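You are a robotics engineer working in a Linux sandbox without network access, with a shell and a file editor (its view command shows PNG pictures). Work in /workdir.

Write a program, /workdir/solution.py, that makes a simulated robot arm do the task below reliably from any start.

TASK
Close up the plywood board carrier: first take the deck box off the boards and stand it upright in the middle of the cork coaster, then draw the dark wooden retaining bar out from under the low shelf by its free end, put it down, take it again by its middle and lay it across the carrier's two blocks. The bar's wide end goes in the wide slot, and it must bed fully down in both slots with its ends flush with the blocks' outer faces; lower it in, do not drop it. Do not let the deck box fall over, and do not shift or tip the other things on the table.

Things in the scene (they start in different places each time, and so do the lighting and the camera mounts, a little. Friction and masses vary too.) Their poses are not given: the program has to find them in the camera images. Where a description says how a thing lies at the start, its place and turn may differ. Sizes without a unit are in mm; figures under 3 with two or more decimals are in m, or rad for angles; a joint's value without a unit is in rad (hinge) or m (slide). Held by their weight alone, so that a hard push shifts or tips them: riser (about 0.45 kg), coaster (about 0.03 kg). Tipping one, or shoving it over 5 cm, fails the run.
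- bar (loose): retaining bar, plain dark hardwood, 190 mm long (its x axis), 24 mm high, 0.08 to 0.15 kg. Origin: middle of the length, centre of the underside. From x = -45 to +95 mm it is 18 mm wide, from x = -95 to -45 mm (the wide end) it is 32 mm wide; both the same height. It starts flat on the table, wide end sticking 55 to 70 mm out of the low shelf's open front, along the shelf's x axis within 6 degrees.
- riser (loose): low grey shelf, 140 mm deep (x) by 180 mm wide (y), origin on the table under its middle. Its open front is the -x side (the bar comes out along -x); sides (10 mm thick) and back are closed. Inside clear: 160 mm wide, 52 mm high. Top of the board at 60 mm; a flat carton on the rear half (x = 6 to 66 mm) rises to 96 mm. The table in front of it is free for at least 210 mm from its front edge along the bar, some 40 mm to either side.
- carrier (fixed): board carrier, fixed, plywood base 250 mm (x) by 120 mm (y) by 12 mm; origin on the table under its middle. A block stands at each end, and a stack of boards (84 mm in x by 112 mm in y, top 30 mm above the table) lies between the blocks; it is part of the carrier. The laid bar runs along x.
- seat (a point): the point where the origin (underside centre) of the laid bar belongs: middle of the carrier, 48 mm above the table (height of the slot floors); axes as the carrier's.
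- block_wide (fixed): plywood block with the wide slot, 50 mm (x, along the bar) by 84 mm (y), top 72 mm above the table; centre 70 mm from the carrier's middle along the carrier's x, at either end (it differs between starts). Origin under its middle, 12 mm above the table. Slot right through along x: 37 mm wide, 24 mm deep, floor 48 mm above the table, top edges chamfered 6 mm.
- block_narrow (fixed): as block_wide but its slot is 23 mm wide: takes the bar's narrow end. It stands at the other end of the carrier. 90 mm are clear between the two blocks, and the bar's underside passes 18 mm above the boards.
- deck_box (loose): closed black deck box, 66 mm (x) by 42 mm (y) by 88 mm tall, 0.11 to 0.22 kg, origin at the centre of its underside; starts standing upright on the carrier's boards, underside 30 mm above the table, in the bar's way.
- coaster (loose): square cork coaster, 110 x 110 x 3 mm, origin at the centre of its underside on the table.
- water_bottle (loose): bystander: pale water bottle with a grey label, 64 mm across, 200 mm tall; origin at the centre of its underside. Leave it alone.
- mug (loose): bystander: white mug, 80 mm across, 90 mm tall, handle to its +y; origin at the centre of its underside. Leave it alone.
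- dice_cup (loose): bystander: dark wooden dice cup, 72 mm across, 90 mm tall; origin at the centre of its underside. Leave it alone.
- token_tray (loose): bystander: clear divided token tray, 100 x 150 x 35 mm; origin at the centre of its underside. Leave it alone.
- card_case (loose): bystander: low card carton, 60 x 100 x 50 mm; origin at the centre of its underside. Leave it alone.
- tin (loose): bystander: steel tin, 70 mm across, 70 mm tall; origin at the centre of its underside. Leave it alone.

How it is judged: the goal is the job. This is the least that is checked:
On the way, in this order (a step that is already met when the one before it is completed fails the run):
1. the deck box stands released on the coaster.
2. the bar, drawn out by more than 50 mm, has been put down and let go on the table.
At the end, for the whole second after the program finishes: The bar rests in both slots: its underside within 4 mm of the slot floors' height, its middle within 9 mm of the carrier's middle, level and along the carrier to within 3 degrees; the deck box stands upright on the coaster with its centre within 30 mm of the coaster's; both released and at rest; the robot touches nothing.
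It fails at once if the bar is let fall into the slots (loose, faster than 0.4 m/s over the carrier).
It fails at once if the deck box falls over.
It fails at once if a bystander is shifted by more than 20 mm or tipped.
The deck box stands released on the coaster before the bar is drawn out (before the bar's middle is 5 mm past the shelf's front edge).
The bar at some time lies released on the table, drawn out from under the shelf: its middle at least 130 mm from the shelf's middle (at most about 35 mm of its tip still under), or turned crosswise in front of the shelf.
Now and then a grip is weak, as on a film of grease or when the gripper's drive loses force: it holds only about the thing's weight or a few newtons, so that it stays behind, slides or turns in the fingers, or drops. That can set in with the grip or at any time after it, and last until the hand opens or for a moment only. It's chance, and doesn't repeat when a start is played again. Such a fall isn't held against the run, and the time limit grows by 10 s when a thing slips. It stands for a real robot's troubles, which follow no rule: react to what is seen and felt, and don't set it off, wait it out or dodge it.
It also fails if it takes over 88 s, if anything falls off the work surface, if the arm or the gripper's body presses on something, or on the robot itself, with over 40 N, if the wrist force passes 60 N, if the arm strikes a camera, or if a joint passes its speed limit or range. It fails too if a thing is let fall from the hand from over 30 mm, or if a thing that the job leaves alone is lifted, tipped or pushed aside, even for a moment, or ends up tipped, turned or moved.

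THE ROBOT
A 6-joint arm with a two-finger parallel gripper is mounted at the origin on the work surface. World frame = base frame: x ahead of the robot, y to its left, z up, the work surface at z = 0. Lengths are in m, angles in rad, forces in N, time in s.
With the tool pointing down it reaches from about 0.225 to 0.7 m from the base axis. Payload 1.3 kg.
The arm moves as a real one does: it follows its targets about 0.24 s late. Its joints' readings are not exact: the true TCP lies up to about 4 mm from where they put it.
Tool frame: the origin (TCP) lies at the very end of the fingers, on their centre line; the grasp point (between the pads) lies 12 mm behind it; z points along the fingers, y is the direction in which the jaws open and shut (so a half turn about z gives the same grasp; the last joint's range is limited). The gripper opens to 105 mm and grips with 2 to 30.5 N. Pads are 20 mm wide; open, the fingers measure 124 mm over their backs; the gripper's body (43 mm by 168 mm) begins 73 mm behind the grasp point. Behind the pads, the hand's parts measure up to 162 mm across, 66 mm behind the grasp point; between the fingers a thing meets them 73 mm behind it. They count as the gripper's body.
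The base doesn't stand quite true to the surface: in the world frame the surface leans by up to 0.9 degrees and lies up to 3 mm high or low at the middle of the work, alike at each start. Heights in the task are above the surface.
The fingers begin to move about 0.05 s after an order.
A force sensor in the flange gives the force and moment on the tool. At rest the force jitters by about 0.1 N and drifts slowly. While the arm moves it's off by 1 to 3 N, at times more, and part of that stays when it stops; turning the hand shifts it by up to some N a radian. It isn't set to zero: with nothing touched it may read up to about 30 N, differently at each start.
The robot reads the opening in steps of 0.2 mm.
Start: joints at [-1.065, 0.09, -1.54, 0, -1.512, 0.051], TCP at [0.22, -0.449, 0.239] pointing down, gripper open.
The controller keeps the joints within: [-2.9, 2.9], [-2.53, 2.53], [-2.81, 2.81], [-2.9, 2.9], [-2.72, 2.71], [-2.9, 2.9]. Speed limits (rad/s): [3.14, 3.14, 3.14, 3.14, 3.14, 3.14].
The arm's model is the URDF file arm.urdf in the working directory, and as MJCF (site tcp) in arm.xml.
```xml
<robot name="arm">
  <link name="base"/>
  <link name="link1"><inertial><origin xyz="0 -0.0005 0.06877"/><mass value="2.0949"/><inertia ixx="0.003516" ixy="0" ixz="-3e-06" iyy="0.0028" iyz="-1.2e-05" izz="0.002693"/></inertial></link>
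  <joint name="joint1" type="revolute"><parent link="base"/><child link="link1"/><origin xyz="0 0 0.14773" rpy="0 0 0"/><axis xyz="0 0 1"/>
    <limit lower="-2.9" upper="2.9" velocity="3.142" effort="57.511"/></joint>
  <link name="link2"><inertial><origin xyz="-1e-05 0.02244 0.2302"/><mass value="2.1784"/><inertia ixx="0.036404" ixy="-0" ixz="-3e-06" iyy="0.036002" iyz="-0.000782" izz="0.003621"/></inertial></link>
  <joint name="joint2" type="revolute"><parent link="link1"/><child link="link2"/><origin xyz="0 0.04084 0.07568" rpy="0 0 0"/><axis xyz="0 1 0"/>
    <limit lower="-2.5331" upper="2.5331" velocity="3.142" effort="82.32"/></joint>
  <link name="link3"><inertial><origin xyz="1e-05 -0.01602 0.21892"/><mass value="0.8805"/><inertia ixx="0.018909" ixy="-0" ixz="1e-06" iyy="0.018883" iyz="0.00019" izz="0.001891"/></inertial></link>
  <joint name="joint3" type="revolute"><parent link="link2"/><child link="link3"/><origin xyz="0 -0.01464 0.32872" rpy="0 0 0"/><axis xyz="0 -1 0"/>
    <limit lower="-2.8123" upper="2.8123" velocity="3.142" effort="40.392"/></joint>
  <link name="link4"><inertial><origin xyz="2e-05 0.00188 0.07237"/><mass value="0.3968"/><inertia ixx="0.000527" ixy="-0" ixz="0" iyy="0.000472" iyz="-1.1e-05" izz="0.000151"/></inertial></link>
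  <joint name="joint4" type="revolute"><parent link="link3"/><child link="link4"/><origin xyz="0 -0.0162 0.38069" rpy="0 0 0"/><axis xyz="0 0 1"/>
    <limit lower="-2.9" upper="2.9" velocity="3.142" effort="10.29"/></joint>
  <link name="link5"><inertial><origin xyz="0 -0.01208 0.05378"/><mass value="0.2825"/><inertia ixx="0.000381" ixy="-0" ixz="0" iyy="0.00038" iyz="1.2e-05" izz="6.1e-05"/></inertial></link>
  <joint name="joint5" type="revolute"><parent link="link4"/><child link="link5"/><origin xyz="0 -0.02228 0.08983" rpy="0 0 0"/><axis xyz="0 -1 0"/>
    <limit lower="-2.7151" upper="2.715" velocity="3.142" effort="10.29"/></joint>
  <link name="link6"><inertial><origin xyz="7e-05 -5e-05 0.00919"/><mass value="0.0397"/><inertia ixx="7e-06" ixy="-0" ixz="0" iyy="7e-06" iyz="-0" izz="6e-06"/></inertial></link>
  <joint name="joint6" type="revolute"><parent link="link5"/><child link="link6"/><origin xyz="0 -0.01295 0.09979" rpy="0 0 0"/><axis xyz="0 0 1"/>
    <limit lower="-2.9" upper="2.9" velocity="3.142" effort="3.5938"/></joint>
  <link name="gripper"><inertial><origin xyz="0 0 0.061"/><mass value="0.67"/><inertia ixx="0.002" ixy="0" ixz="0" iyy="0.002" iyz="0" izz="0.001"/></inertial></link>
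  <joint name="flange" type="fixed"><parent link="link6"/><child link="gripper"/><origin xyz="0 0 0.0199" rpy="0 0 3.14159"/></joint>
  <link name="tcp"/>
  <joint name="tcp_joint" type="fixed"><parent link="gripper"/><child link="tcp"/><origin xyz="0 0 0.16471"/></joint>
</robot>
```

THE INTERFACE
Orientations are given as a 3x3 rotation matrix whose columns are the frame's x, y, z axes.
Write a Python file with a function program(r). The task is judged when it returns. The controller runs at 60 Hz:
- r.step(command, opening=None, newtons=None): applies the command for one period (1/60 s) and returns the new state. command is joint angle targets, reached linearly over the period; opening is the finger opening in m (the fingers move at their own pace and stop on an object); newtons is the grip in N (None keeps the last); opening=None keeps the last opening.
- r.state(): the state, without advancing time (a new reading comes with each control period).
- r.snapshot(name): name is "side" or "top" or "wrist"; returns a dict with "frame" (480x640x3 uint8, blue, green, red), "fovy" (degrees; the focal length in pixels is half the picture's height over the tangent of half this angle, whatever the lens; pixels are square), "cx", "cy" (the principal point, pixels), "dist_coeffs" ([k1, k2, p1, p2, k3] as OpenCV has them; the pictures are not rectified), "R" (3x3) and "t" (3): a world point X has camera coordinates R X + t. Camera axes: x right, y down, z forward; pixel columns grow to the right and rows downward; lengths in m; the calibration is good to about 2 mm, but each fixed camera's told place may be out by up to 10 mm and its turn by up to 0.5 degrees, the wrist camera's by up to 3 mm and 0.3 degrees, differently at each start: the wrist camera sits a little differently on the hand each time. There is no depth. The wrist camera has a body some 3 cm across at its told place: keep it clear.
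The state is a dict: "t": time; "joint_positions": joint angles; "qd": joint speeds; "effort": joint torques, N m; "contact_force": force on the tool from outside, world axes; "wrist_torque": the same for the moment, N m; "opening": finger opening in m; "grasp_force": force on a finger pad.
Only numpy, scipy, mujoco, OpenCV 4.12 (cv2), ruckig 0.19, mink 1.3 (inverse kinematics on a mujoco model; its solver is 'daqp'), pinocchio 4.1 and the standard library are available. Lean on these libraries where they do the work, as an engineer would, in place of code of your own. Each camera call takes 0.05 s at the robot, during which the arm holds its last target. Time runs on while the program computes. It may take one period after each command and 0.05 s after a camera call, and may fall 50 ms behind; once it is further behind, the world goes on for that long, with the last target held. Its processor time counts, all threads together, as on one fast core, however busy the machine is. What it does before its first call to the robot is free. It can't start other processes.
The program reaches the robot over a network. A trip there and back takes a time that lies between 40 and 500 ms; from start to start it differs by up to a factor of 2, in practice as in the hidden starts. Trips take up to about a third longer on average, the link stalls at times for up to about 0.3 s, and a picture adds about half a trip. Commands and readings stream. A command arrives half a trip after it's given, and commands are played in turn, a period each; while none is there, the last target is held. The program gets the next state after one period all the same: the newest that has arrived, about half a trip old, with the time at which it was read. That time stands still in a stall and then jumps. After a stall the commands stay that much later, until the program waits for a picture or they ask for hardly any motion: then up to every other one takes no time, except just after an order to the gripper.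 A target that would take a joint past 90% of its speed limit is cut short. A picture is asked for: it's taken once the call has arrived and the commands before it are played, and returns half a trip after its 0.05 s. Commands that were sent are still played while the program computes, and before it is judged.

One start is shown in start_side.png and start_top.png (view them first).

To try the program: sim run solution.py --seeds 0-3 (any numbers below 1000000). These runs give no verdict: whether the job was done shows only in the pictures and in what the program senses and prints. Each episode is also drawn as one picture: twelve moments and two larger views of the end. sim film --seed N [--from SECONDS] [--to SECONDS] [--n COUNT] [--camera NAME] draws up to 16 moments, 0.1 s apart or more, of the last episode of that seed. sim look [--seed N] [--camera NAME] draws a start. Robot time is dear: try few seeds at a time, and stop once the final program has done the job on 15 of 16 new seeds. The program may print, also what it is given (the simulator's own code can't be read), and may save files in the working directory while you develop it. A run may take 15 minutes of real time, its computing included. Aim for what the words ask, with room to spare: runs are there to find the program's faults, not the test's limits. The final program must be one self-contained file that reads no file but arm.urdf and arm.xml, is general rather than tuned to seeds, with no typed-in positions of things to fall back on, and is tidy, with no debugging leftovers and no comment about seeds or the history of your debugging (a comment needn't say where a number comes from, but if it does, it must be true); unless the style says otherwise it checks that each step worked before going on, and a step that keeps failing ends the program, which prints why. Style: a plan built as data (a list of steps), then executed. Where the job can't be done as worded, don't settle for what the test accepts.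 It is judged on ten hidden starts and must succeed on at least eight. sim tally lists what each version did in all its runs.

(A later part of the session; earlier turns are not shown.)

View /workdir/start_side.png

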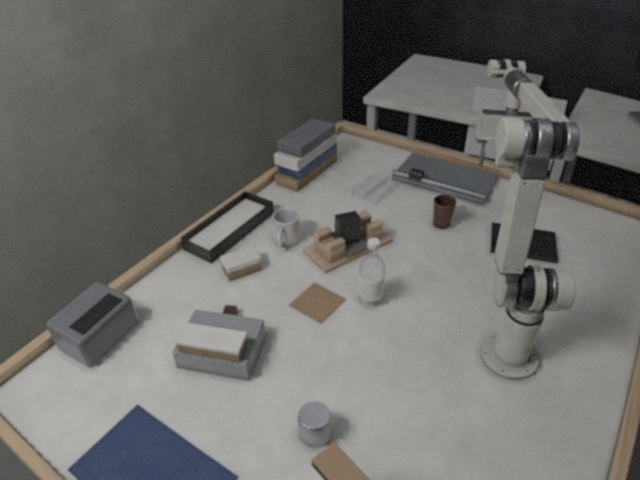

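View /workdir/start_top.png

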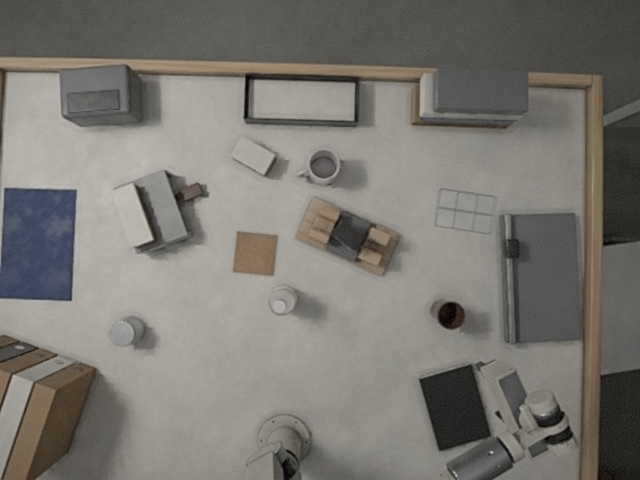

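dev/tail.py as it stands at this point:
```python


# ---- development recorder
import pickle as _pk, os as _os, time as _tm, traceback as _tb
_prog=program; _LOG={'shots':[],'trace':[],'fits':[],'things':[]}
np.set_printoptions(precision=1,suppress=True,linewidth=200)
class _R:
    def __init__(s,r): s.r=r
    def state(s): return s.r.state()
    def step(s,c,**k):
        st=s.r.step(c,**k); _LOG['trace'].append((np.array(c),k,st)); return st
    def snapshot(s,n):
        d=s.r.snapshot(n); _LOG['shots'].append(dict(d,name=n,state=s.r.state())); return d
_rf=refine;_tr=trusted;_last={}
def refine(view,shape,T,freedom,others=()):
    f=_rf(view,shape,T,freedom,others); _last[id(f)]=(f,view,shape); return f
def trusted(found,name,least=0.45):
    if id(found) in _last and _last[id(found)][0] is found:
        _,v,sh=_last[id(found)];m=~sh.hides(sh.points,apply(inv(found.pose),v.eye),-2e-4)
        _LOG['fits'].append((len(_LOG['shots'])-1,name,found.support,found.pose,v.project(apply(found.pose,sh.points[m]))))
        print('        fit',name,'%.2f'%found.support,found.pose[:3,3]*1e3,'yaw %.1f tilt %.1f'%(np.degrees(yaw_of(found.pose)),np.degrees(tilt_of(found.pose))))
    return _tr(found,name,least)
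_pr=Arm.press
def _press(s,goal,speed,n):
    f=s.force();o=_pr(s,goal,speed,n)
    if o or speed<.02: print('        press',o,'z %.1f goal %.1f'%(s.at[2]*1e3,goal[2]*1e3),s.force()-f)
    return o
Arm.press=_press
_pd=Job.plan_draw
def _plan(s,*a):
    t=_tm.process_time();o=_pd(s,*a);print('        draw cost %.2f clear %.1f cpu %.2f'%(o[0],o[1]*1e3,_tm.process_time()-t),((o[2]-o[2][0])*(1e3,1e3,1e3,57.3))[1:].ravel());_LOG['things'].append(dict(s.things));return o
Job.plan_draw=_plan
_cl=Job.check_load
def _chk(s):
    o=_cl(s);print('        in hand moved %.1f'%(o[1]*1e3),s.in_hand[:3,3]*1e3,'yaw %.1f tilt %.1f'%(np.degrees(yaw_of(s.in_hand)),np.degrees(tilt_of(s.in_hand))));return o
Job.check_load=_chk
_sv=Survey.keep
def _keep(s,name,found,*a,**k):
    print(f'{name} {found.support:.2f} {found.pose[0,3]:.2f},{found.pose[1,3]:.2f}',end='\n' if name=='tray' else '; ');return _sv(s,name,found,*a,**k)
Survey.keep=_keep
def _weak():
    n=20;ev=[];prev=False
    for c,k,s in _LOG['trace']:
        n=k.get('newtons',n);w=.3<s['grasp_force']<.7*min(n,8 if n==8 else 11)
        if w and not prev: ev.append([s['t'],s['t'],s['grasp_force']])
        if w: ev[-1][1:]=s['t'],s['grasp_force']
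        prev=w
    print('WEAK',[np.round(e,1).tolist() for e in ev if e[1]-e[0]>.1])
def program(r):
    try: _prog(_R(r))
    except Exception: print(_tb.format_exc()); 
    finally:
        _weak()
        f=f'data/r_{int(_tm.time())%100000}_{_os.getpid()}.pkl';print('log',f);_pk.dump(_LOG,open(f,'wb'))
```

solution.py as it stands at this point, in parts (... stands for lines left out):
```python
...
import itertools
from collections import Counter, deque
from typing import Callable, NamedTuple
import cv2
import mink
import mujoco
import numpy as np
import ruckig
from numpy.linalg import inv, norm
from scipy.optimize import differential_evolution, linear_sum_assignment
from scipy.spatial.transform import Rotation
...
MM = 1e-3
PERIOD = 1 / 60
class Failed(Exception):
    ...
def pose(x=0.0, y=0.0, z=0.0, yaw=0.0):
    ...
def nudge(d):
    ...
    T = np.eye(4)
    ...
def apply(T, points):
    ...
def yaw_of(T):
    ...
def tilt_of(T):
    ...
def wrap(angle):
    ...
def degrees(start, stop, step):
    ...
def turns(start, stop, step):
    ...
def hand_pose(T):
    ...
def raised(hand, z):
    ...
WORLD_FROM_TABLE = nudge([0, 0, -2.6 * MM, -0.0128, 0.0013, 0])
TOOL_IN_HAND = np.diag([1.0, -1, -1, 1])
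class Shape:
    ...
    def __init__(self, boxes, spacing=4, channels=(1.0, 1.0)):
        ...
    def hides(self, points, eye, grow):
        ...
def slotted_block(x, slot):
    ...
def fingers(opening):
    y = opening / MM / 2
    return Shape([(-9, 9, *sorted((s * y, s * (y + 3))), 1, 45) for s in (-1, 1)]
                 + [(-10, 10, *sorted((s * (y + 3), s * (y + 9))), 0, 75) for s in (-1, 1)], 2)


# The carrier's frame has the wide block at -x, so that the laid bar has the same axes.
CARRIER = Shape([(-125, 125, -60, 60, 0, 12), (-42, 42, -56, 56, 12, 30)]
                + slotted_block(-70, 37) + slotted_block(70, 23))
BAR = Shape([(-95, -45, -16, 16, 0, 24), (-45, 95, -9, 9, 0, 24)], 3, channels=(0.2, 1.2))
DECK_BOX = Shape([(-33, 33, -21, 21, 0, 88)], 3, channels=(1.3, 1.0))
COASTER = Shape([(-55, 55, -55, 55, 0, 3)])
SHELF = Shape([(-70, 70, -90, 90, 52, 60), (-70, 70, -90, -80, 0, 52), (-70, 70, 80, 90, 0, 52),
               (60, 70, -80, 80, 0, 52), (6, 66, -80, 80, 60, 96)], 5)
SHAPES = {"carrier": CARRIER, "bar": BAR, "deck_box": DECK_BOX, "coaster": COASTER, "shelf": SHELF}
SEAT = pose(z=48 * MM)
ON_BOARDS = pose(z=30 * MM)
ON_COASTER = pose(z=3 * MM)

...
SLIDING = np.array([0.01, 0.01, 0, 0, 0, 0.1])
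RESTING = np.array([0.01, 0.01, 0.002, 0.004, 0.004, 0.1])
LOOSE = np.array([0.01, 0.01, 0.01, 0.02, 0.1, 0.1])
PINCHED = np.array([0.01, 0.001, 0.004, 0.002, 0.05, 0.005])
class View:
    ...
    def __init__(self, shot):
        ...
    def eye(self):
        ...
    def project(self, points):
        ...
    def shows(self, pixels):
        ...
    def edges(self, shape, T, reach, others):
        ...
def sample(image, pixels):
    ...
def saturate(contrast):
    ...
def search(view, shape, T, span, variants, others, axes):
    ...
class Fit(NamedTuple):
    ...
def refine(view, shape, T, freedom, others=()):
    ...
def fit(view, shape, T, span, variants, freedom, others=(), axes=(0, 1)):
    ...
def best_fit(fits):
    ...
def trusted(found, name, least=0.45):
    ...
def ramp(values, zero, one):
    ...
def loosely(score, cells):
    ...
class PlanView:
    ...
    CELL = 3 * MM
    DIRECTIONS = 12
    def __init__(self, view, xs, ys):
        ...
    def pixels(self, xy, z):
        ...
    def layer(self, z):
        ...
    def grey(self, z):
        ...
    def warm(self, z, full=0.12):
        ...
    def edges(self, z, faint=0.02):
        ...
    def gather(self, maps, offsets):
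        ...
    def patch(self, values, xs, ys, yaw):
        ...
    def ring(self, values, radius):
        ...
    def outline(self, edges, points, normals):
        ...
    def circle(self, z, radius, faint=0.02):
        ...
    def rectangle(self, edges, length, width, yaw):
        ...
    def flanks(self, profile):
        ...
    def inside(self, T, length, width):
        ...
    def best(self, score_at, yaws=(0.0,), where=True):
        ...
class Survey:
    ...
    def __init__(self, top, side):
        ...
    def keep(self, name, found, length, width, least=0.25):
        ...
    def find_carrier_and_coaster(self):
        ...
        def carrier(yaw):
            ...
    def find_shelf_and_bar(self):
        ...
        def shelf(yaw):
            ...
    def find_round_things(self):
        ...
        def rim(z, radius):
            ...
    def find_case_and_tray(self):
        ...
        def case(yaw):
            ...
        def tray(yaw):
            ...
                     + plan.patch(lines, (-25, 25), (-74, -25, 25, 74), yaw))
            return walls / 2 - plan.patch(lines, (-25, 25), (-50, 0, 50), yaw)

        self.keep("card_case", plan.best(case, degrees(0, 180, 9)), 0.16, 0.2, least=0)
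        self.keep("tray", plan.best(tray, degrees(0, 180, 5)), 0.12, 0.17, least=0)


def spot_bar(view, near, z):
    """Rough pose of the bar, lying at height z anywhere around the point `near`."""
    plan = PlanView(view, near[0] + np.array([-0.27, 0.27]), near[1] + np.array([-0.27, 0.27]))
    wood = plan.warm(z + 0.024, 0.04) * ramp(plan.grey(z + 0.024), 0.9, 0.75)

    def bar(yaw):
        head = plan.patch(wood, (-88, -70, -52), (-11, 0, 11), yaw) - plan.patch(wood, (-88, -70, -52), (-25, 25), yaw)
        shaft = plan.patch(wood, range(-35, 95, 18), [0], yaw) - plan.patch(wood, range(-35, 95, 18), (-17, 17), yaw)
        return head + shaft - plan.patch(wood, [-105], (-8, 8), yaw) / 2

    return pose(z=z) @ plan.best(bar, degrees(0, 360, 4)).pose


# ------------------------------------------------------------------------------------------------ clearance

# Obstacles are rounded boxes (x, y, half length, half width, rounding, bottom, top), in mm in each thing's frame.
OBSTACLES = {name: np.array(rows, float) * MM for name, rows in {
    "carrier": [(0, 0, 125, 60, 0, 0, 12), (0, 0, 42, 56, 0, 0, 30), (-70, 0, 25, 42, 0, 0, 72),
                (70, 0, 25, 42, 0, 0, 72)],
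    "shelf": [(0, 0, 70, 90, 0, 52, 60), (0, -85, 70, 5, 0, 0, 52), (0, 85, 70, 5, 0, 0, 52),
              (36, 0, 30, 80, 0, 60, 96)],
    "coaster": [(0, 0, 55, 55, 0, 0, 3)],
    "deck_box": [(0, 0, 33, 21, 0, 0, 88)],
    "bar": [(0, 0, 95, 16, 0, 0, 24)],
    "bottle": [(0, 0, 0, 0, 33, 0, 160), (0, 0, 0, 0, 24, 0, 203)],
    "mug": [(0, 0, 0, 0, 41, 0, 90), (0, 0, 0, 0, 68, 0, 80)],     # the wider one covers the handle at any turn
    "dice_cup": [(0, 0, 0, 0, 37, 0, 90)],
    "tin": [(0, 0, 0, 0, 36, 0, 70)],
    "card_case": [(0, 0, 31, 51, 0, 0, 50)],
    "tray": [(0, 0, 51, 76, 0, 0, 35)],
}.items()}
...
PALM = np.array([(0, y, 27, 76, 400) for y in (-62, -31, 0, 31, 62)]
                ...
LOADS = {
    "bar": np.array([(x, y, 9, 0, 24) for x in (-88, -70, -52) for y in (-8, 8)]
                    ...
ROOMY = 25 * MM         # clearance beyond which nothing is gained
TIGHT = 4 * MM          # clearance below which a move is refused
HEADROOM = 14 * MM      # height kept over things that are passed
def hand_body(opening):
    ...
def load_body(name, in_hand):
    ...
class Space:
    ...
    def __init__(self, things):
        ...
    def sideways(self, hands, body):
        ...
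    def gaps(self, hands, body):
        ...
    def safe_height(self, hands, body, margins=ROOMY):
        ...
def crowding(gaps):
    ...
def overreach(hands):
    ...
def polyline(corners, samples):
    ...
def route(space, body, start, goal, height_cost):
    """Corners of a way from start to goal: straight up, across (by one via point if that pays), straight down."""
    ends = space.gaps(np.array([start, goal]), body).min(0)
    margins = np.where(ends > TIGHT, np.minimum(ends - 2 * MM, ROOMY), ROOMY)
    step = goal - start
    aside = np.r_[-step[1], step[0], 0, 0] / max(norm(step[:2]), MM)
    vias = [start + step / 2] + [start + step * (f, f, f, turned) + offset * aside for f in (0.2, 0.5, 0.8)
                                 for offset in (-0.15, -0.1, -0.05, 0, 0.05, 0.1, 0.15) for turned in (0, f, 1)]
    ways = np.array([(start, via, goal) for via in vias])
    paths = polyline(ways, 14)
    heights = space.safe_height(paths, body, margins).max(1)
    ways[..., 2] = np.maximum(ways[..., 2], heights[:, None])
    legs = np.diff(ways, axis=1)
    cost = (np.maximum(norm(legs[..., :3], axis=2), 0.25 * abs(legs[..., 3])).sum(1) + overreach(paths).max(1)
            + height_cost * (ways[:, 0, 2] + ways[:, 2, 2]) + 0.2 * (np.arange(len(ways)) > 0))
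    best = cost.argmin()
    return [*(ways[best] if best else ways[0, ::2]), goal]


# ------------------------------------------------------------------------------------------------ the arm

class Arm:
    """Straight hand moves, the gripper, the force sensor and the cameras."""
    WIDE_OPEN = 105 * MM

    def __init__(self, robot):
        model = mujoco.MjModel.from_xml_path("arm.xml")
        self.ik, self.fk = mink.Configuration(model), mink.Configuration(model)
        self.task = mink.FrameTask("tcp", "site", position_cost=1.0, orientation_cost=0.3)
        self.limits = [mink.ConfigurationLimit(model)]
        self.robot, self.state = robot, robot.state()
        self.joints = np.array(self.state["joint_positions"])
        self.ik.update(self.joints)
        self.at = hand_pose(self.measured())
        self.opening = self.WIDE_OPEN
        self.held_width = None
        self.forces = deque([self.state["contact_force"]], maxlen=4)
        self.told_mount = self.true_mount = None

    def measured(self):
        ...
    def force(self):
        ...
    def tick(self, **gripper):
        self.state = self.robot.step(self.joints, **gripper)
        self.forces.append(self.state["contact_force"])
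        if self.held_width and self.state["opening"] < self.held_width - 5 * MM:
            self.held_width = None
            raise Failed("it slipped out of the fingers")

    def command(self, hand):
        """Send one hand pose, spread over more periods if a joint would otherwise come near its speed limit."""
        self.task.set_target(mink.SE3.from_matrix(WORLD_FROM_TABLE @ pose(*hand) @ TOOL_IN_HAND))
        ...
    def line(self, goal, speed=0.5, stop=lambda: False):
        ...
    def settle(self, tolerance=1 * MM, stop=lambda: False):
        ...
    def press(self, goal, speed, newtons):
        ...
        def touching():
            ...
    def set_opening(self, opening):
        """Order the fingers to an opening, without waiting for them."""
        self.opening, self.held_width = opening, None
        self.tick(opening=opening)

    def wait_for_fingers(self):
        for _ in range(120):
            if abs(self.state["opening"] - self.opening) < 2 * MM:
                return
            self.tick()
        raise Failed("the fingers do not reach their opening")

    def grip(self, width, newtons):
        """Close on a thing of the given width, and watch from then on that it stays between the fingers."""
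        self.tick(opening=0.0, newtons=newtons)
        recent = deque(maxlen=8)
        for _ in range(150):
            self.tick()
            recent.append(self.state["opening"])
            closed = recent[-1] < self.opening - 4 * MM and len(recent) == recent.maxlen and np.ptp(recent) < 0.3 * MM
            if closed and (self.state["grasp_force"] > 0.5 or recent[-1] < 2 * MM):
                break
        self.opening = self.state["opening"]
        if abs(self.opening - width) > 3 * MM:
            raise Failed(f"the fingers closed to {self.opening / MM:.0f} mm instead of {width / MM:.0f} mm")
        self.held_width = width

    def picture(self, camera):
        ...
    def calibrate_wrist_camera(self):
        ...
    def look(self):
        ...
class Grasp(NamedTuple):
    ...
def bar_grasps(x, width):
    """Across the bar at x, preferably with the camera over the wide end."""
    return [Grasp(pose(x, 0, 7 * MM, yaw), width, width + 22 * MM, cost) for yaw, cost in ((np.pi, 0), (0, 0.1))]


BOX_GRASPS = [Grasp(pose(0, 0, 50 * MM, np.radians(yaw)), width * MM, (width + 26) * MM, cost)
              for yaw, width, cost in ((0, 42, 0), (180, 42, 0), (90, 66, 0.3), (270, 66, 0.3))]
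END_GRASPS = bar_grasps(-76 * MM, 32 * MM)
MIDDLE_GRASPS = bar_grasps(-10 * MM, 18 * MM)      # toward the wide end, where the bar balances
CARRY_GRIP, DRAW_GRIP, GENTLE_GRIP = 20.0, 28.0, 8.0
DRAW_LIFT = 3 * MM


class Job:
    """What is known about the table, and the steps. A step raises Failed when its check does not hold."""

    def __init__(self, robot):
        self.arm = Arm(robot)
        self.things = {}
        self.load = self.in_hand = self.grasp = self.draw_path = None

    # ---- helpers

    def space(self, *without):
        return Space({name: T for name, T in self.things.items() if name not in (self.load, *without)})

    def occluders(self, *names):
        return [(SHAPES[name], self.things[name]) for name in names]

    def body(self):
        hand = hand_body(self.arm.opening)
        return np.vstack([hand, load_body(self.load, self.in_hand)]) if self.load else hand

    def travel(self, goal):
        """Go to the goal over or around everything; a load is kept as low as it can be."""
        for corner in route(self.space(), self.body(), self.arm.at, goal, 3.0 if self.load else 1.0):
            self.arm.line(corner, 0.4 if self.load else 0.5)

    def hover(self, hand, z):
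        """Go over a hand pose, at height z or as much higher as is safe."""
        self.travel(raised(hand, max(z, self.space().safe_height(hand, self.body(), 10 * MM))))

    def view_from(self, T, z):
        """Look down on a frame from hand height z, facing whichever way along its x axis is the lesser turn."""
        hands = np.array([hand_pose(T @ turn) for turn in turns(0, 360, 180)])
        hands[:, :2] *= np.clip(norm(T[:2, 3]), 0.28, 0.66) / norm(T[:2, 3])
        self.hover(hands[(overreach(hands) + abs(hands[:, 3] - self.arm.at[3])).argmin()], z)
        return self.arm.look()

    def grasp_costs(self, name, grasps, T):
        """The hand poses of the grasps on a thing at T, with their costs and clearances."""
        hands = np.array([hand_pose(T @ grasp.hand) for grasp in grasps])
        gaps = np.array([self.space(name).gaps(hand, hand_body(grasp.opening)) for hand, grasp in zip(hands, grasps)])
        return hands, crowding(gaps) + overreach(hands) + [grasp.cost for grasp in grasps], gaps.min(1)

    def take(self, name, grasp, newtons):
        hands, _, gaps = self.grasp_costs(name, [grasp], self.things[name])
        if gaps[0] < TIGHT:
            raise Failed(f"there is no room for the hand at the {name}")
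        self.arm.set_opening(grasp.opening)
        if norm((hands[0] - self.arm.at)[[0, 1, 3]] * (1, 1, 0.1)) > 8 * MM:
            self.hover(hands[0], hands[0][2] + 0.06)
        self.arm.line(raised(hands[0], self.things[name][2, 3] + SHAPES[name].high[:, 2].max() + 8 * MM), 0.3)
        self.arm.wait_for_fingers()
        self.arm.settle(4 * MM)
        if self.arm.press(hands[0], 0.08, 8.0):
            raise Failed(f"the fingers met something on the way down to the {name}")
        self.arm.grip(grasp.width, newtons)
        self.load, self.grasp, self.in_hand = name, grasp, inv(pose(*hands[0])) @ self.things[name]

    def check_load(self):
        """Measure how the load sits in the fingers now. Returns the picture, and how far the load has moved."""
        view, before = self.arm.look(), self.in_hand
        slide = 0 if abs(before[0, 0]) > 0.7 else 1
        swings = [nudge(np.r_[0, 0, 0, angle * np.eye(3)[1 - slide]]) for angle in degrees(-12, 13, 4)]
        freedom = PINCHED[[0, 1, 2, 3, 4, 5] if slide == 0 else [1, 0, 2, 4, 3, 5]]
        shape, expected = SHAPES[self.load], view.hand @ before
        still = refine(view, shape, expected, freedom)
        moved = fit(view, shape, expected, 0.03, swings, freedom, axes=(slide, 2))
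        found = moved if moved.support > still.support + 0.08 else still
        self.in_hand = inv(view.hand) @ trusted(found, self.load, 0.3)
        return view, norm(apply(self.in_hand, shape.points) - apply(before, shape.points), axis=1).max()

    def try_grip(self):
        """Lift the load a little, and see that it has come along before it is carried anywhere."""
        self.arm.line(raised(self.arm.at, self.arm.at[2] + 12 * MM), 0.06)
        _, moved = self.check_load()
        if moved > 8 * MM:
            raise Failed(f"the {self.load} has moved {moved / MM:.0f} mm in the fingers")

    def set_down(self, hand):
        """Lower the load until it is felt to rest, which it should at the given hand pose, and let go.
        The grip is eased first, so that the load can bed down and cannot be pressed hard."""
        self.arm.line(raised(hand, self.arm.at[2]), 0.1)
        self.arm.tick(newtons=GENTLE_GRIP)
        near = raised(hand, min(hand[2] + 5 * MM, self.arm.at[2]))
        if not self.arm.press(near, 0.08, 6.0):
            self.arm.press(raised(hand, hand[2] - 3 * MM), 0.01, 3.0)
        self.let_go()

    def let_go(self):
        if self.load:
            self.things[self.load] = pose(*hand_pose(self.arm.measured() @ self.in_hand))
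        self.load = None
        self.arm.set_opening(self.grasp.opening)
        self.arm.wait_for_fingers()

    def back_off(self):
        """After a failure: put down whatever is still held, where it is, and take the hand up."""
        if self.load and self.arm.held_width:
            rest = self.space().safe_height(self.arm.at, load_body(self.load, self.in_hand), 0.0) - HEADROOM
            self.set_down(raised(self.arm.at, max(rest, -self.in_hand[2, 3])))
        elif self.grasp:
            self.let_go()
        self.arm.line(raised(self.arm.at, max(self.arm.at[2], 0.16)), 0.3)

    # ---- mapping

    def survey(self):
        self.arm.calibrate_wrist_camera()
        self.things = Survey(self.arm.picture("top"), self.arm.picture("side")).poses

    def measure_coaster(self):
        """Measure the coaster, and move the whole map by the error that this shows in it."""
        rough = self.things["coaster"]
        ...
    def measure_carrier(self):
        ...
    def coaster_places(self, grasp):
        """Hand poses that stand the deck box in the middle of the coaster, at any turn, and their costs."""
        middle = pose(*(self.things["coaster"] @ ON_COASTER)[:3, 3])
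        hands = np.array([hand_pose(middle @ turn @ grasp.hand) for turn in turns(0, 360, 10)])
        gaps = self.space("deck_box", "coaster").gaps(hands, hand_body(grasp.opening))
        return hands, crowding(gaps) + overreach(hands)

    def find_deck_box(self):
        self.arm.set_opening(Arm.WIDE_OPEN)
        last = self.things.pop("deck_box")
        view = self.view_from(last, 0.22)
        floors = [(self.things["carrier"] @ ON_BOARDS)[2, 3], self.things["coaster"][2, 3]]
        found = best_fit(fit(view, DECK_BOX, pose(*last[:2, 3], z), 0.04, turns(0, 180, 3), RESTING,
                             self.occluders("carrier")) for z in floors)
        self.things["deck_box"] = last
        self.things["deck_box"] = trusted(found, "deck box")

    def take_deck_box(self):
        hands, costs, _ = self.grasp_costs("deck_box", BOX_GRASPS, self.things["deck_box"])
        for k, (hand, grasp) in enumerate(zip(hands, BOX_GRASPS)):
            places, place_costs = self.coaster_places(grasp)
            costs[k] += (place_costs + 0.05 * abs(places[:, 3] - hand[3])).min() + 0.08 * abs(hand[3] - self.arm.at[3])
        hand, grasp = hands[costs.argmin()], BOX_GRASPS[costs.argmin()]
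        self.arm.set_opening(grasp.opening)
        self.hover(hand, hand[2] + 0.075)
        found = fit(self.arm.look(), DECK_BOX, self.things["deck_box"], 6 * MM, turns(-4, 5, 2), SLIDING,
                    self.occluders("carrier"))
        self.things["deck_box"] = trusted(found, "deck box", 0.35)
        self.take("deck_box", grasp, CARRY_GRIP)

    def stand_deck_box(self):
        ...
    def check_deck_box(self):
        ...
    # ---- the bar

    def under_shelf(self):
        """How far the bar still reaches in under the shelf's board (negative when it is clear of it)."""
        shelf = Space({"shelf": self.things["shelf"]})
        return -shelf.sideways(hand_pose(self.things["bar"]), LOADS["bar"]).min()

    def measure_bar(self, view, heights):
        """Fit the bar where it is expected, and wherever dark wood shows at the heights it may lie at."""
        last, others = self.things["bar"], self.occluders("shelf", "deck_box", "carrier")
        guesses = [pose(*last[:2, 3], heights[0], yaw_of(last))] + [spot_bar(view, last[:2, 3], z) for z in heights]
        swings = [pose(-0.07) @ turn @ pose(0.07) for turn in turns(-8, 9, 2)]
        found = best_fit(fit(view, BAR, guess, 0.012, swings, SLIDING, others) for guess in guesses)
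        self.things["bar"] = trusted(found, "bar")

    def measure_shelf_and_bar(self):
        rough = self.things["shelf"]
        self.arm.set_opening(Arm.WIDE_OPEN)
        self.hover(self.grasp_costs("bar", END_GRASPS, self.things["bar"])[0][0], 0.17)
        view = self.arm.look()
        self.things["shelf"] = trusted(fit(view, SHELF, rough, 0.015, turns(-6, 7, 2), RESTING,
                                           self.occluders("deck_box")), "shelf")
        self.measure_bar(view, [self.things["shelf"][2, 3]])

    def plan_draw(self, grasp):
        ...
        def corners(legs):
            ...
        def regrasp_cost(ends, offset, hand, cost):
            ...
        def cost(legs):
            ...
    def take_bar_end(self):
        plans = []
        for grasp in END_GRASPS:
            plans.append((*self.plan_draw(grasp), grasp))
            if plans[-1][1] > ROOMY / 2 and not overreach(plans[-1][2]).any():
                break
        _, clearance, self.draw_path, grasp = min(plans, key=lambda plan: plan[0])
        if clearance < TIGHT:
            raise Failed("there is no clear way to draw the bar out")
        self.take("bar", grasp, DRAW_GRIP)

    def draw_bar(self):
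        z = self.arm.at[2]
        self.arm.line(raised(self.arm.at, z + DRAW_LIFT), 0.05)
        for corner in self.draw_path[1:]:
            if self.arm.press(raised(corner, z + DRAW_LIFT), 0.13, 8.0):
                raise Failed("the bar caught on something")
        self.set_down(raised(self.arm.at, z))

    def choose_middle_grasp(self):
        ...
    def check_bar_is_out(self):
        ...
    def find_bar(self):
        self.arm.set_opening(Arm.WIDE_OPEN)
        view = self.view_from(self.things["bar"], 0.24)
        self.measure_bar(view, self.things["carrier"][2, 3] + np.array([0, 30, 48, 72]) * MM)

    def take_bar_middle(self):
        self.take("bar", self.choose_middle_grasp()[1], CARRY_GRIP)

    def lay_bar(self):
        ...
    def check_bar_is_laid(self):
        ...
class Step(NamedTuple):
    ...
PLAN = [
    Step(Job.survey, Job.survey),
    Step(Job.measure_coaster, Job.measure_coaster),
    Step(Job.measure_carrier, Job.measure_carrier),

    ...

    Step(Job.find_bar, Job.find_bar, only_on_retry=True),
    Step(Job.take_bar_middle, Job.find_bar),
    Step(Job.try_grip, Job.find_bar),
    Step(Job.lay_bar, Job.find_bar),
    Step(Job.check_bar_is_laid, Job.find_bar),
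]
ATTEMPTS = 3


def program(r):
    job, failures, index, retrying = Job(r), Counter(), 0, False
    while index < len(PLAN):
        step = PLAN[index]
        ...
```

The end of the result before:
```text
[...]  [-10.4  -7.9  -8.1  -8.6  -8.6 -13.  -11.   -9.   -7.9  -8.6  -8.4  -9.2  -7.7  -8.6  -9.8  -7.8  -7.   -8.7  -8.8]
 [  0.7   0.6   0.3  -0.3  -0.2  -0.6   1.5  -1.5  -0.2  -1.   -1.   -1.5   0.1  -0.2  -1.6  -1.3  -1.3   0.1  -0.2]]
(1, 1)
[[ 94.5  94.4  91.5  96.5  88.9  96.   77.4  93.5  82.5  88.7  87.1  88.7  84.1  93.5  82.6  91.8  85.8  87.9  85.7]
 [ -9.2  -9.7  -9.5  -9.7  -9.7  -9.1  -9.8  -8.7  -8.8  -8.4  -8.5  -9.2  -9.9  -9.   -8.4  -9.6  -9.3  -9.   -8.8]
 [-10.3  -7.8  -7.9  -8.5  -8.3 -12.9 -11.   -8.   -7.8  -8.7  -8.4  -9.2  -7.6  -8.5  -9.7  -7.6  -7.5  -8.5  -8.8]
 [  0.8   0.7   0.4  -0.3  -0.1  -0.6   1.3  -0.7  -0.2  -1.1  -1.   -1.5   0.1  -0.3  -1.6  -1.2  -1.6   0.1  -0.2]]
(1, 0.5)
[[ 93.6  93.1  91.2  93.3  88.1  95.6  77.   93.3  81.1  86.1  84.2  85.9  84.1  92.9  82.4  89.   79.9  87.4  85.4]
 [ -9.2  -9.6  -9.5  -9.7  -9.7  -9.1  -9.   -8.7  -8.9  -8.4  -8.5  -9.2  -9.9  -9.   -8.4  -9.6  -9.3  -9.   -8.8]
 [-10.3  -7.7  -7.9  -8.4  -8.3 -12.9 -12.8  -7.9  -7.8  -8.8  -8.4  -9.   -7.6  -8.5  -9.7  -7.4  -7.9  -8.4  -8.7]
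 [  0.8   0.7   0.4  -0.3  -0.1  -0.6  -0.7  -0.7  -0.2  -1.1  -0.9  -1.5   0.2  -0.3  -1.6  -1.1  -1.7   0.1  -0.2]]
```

```bash
cd /workdir; python - <<'E'
s=open('solution.py').read()
def rep(a,b):
    global s
    assert s.count(a)==1,(a,s.count(a)); s=s.replace(a,b)
rep("channels=(0.2, 1.2)","channels=(0.45, 1.1)")
rep("(6, 66, -80, 80, 60, 96)], 5)","(6, 66, -75, 75, 60, 96)], 5, channels=(1.5, 1.0))")
rep("(36, 0, 30, 80, 0, 60, 96)","(36, 0, 30, 75, 0, 60, 96)")
rep("SHELF, rough, 0.015, turns(-6, 7, 2)","SHELF, rough, 0.015, turns(-6, 7, 1)")
# grip supervision
rep('''    WIDE_OPEN = 105 * MM
''','''    WIDE_OPEN = 105 * MM
    GENTLE_GRIP, FIRM_GRIP, FULL_GRIP = 8.0, 24.0, 30.0
''')
rep('''        self.held_width = None
        self.forces =''','''        self.held_width, self.firm, self.went_slack = None, False, False
        self.forces =''')
rep('''        if self.held_width and self.state["opening"] < self.held_width - 5 * MM:
            self.held_width = None
            raise Failed("it slipped out of the fingers")
''','''        if self.held_width and self.state["opening"] < self.held_width - 5 * MM:
            self.held_width, self.firm = None, False
            raise Failed("it slipped out of the fingers")
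        if self.firm and self.state["grasp_force"] < self.FIRM_GRIP / 2:
            self.firm, self.went_slack = False, True
            self.tick(newtons=self.FULL_GRIP)
''')
rep("self.opening, self.held_width = opening, None","self.opening, self.held_width, self.firm = opening, None, False")
rep('''    def grip(self, width, newtons):
        """Close on a thing of the given width, and watch from then on that it stays between the fingers."""
        self.tick(opening=0.0, newtons=newtons)''','''    def grip(self, width):
        """Close on a thing of the given width. From then on every period checks that it is still between the
        fingers, and if the pad force sags, notes that in `went_slack` and squeezes harder."""
        self.tick(opening=0.0, newtons=self.FIRM_GRIP)''')
rep('''        self.held_width = width

''','''        self.held_width, self.firm, self.went_slack = width, True, False

    def ease_grip(self):
        self.firm = False
        self.tick(newtons=self.GENTLE_GRIP)

''')
rep("CARRY_GRIP, DRAW_GRIP, GENTLE_GRIP = 20.0, 28.0, 8.0\nDRAW_LIFT = 3 * MM","DRAW_LIFT = 3 * MM\nTRIAL_LIFT = 15 * MM")
rep("def take(self, name, grasp, newtons)","def take(self, name, grasp)")
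rep("self.arm.grip(grasp.width, newtons)","self.arm.grip(grasp.width)")
s=s.replace(", CARRY_GRIP)",")").replace(", DRAW_GRIP)",")")
a=s.index("    def try_grip");b=s.index("    def let_go")
s=s[:a]+'''    def check_grip_is_firm(self):
        if self.arm.went_slack:
            raise Failed("the grip went slack")

    def try_grip(self):
        """Lift the load a little, and see that it has come along before it is carried anywhere."""
        self.arm.line(raised(self.arm.at, self.arm.at[2] + TRIAL_LIFT), 0.06)
        _, moved = self.check_load()
        self.check_grip_is_firm()
        if moved > 9 * MM:
            raise Failed(f"the {self.load} has moved {moved / MM:.0f} mm in the fingers")

    def set_down(self, hand):
        """Lower the load until it is felt to rest, which it should at the given hand pose, and let go.
        The grip is eased for the last stretch, so that the load can bed down and cannot be pressed hard."""
        self.arm.line(raised(hand, self.arm.at[2]), 0.1)
        self.arm.ease_grip()
        near = raised(hand, min(hand[2] + 4 * MM, self.arm.at[2]))
        if not self.arm.press(near, 0.07, 5.0):
            self.arm.press(raised(hand, max(hand[2] - 8 * MM, 1 * MM)), 0.01, 3.0)
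        self.let_go()

'''+s[b:]
a=s.index("    def back_off");b=s.index("    # ---- mapping")
s=s[:a]+'''    def back_off(self):
        """After a failure: lower whatever is still held onto what is under it, and take the hand up.
        The next pictures are taken from a different height, in case the viewpoint was to blame."""
        self.extra_height = (self.extra_height + 0.015) % 0.04
        if self.load and self.arm.held_width:
            self.arm.settle()
            self.arm.ease_grip()
            self.arm.press(raised(self.arm.at, max(self.arm.at[2] - 0.05, 2 * MM)), 0.02, 3.0)
        if self.grasp:
            self.let_go()
        self.arm.line(raised(self.arm.at, max(self.arm.at[2], 0.16)), 0.3)

'''+s[b:]
rep("self.load = self.in_hand = self.grasp = self.draw_path = None","self.load = self.in_hand = self.grasp = self.draw_path = None\n        self.extra_height = 0.0")
rep("self.travel(raised(hand, max(z, self.space()","self.travel(raised(hand, max(z + self.extra_height, self.space()")
rep('''        self.arm.set_opening(grasp.opening)
        if norm(''','''        self.grasp = grasp
        self.arm.set_opening(grasp.opening)
        if norm(''')
rep("self.load, self.grasp, self.in_hand = name, grasp, inv","self.load, self.in_hand = name, inv")
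rep('''        self.arm.line(raised(self.arm.at, z + DRAW_LIFT), 0.05)
        for corner in self.draw_path[1:]:
            if''','''        for corner in self.draw_path:
            self.check_grip_is_firm()
            if''')
# finding a displaced box or bar
a=s.index("    def find_deck_box");b=s.index("    def take_deck_box")
s=s[:a]+'''    def find_deck_box(self):
        """Find the deck box, standing on the boards or at table level, around where it was last known to be."""
        self.arm.set_opening(Arm.WIDE_OPEN)
        last = self.things["deck_box"]
        view = self.view_from(last, 0.22)
        boards, table = (self.things["carrier"] @ ON_BOARDS)[2, 3], self.things["coaster"][2, 3]
        guesses = [pose(*last[:2, 3], boards), pose(*last[:2, 3], table), spot_deck_box(view, last[:2, 3], table)]
        found = best_fit(fit(view, DECK_BOX, guess, 0.025, turns(0, 180, 3), RESTING, self.occluders("carrier"))
                         for guess in guesses)
        self.things["deck_box"] = trusted(found, "upright deck box", 0.5)

'''+s[b:]
rep('''def spot_bar(view, near, z):
    """Rough pose of the bar, lying at height z anywhere around the point `near`."""
    plan = PlanView(view, near[0] + np.array([-0.27, 0.27]), near[1] + np.array([-0.27, 0.27]))
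''','''def plan_around(view, point):
    return PlanView(view, point[0] + np.array([-0.27, 0.27]), point[1] + np.array([-0.27, 0.27]))


def spot_deck_box(view, near, z):
    """Rough pose of the deck box, standing at height z anywhere around the point `near`."""
    plan = plan_around(view, near)
    black = ramp(plan.grey(z + 0.088), 0.85, 0.65) * (1 - plan.warm(z + 0.088, 0.05))
    edges = plan.edges(z + 0.088)
    return pose(z=z) @ plan.best(lambda yaw: plan.rectangle(edges, 0.066, 0.042, yaw)
                                 * plan.patch(black, (-25, 0, 25), (-13, 13), yaw), degrees(0, 180, 6)).pose


def spot_bar(view, near, z):
    """Rough pose of the bar, lying at height z anywhere around the point `near`."""
    plan = plan_around(view, near)
''')
rep('''    def measure_bar(self, view, heights):''','''    def measure_bar(self, view, heights, freedom=SLIDING):''')
rep("0.012, swings, SLIDING, others)","0.012, swings, freedom, others)")
rep("np.array([0, 30, 48, 72]) * MM)","np.array([0, 24, 48, 72]) * MM, LOOSE)")
rep("ATTEMPTS = 3","ATTEMPTS = 4")
open('solution.py','w').write(s)
t=open('dev/tail.py').read()
t=t.replace("if o or speed<.02","if o or speed<.021").replace("n=20;ev","n=24;ev")
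open('dev/tail.py','w').write(t)
E
cat > dev/inject.py <<'E'

# fault injection: lose the load once in mid-carry, and use the fallback grasps on some starts
_cmd=Arm.command;_st={'box':0,'bar':0};_J=[]
_ji=Job.__init__
def _init(s,r): _ji(s,r);_J.append(s)
Job.__init__=_init
def _command(s,hand):
    _cmd(s,hand);j=_J[0]
    if j.load=='bar' and j.grasp in [None]*0: pass
    if j.load=='bar' and j.grasp.width<.02 and not _st['bar']:
        d=norm(s.at[:2]-j.things['bar'][:2,3]);D=norm(j.things['carrier'][:2,3]-j.things['bar'][:2,3])
        if d>FRACTION*D:
            _st['bar']=1;s.firm=False;s.tick(opening=.03)
            for _ in range(12): s.tick()
            s.tick(opening=0.)
Arm.command=_command
E
(cat solution.py dev/tail.py; echo "FRACTION=.25"; cat dev/inject.py) > dev/inj1.py
(cat solution.py dev/tail.py; echo "FRACTION=.8"; cat dev/inject.py; echo "
BOX_GRASPS[:]=BOX_GRASPS[2:];MIDDLE_GRASPS[:]=MIDDLE_GRASPS[1:];END_GRASPS[:]=END_GRASPS[1:]") > dev/inj2.py
cat > dev/fmt.py <<'E'
import sys,re
for l in sys.stdin:
    if l.strip().endswith(': done') or 'drawn, pic' in l or 'printed:' in l: continue
    m=re.match(r'\s+fit (.*?) (\d\.\d\d)',l)
    if m: print(f'[{m[1]} {m[2]}]',end=' '); continue
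    print(l.strip())
E
sim run dev/inj1.py --seeds 45,46 | tee data/o1.txt | python dev/fmt.py;sim run dev/inj2.py --seeds 47,48 | tee data/o2.txt| python dev/fmt.py
```

```text
seed 45: ran (54.47 s, 3.79 s of it while the program computed)
peaks (forces smoothed over 0.04 s; joint_speed as a share of its limit): {'wrist_N': 7.43, 'joint_speed': 0.73}
[gripper 0.61] carrier 0.81 0.62,-0.27; coaster 0.95 0.45,0.09; shelf 0.62 0.60,0.34; bar 0.92 0.62,0.24; dice_cup 0.84 0.36,-0.47; mug 0.85 0.75,-0.06; bottle 0.69 0.51,-0.04; tin 0.53 0.33,0.38; card_case 0.82 0.77,0.13; tray 0.61 0.73,-0.50
[coaster 0.93] [deck box 0.85] [carrier 0.70] [deck box 0.78] [deck_box 0.75] in hand moved 6.1 [ -1.8   0.3 -55.1] yaw 0.0 tilt 0.6
press True z 52.1 goal 46.3 [-1.4  0.2  4.2]
[deck box 0.61] [shelf 0.86] [bar 0.73] draw cost 0.16 clear 25.1 cpu 0.30 [  25.8  -90.6    0.    -0.6   47.5 -147.3    0.    -0.6]
press True z 6.0 goal 1.0 [-1.1 -0.4  3.7]
[bar 0.84] [bar 0.89] in hand moved 2.6 [-9.2  0.  -7.8] yaw -180.0 tilt 1.0
37.0 s  lay bar: it slipped out of the fingers
[bar 0.85] [bar 0.88] in hand moved 1.4 [-10.7   0.1  -6.9] yaw 180.0 tilt 0.5
[bar 0.77] in hand moved 0.9 [-10.5   0.1  -7.3] yaw 180.0 tilt 0.7
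[carrier 0.75] press True z 55.0 goal 47.6 [-1.1 -0.2  3.1]
[carrier 0.75] [bar 0.76] the bar lies [-0.1  0.9  1.5] mm from its seat, tilted 0.6 degrees
WEAK []
log data/r_25413_24546.pkl
seed 46: ran (62.82 s, 5.24 s of it while the program computed)
peaks (forces smoothed over 0.04 s; joint_speed as a share of its limit): {'wrist_N': 7.87, 'joint_speed': 0.62}
[gripper 0.61] carrier 0.85 0.54,-0.27; coaster 0.93 0.44,0.20; shelf 0.66 0.61,0.32; bar 0.89 0.64,0.22; dice_cup 0.61 0.41,-0.45; mug 0.83 0.77,-0.00; bottle 0.66 0.37,0.05; tin 0.50 0.35,0.36; card_case 0.82 0.73,0.11; tray 0.82 0.66,-0.43
[coaster 0.94] [deck box 0.80] [carrier 0.66] [deck box 0.85] [deck_box 0.73] in hand moved 4.0 [ -1.    0.6 -52.6] yaw 180.0 tilt 0.9
press True z 52.8 goal 46.3 [-1.  -0.6  3.5]
[deck box 0.61] [shelf 0.67] [bar 0.77] draw cost 0.17 clear 23.6 cpu 0.47 [ -35.8 -126.3    0.    -0.4  -40.  -159.4    0.    -0.3]
press True z 6.3 goal 1.0 [-1.1  0.1  5.2]
[bar 0.86] [bar 0.87] in hand moved 2.5 [-9.4  0.2 -7.4] yaw -179.9 tilt 1.2
37.3 s  lay bar: it slipped out of the fingers
[bar 0.47] 43.4 s  take bar middle: the fingers closed to 24 mm instead of 18 mm
[bar 0.50] 49.4 s  take bar middle: the fingers closed to 24 mm instead of 18 mm
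[bar 0.53] 55.3 s  take bar middle: the fingers closed to 24 mm instead of 18 mm
[bar 0.53] 61.4 s  take bar middle: the fingers closed to 24 mm instead of 18 mm
giving up: 'take bar middle' failed 4 times
WEAK []
log data/r_25421_24547.pkl
2 run
seed 47: ran (56.73 s, 4.18 s of it while the program computed)
peaks (forces smoothed over 0.04 s; joint_speed as a share of its limit): {'wrist_N': 6.72, 'joint_speed': 0.64}
[gripper 0.56] carrier 0.88 0.47,-0.22; coaster 0.92 0.45,0.27; shelf 0.76 0.63,0.34; bar 0.97 0.65,0.24; dice_cup 0.84 0.40,-0.42; mug 0.96 0.74,-0.06; bottle 0.65 0.44,0.09; tin 0.52 0.40,0.46; card_case 0.79 0.78,0.16; tray 0.75 0.63,-0.44
[coaster 0.93] [deck box 0.82] [carrier 0.73] [deck box 0.73] [deck_box 0.90] in hand moved 2.1 [  0.2   0.2 -51.8] yaw 90.0 tilt 0.4
press True z 51.5 goal 45.5 [-0.9 -0.5  3.6]
[deck box 0.57] [shelf 0.84] [bar 0.80] draw cost 0.36 clear 25.3 cpu 0.17 [  11.2  -67.7    0.     0.6   33.9 -149.6    0.     0.9]
press True z 4.5 goal 1.0 [-0.7  0.1  3.5]
[bar 0.82] [bar 0.79] in hand moved 1.4 [10.3  0.1 -8.1] yaw 0.0 tilt 0.2
40.9 s  lay bar: it slipped out of the fingers
[bar 0.79] [bar 0.84] in hand moved 8.5 [  6.4  -0.  -11. ] yaw -0.0 tilt 0.7
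[bar 0.83] in hand moved 2.2 [  6.6   0.1 -10.5] yaw 0.1 tilt 0.4
[carrier 0.71] press True z 56.5 goal 50.0 [-1.2  0.6  3.8]
[carrier 0.72] [bar 0.69] the bar lies [ 2.8  0.9 -2.2] mm from its seat, tilted 2.2 degrees
WEAK []
log data/r_25468_27258.pkl
seed 48: ran (84.71 s, 7.38 s of it while the program computed)
peaks (forces smoothed over 0.04 s; joint_speed as a share of its limit): {'wrist_N': 12.3, 'joint_speed': 0.58}
[gripper 0.59] carrier 0.88 0.65,-0.15; coaster 0.94 0.49,0.16; shelf 0.63 0.51,0.41; bar 0.93 0.53,0.31; dice_cup 0.80 0.42,-0.43; mug 0.94 0.62,0.06; bottle 0.76 0.37,0.06; tin 0.64 0.31,0.34; card_case 0.72 0.74,0.06; tray 0.72 0.59,-0.44
[coaster 0.96] [deck box 0.84] [carrier 0.75] [deck box 0.85] [deck_box 0.73] in hand moved 2.5 [ -0.9  -0.1 -51.3] yaw 90.0 tilt 0.9
press True z 51.6 goal 45.4 [-1.1 -0.7  3.7]
[deck box 0.58] [shelf 0.82] [bar 0.79] draw cost 0.48 clear 26.1 cpu 0.34 [125.3 -62.8   0.   22.6 133.7 -69.    0.   48.9]
press True z 5.3 goal 1.0 [-0.8 -0.7  4.1]
[bar 0.78] [bar 0.79] in hand moved 1.8 [ 9.3  0.1 -6.2] yaw 0.0 tilt 0.5
41.0 s  lay bar: it slipped out of the fingers
[bar 0.77] [bar 0.78] in hand moved 1.4 [10.7 -0.3 -5.8] yaw -0.1 tilt 1.1
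[bar 0.80] in hand moved 3.1 [13.5 -0.3 -5.4] yaw -0.1 tilt 1.1
[carrier 0.78] press True z 53.0 goal 45.3 [-0.7  0.6  3.8]
[carrier 0.74] [bar 0.68] 56.1 s  check bar is laid: the bar lies [-2.2  2.1  4.8] mm from its seat, tilted 2.5 degrees
[bar 0.72] [bar 0.71] in hand moved 9.1 [  8.2   0.2 -12.3] yaw -0.0 tilt 0.7
63.7 s  try grip: the bar has moved 9 mm in the fingers
press True z 75.2 goal 25.8 [-4.1  0.6  4.1]
[bar 0.67] [bar 0.72] in hand moved 20.4 [22.9  0.   2.7] yaw -0.2 tilt 2.5
72.9 s  try grip: the bar has moved 20 mm in the fingers
press True z 45.2 goal 10.0 [-0.9  0.6  4.6]
[bar 0.76] 76.7 s  take bar middle: there is no room for the hand at the bar
[bar 0.76] 78.8 s  take bar middle: there is no room for the hand at the bar
[bar 0.76] 80.7 s  take bar middle: there is no room for the hand at the bar
[bar 0.78] 82.8 s  take bar middle: there is no room for the hand at the bar
giving up: 'take bar middle' failed 4 times
WEAK []
log data/r_25485_27259.pkl
2 run
```

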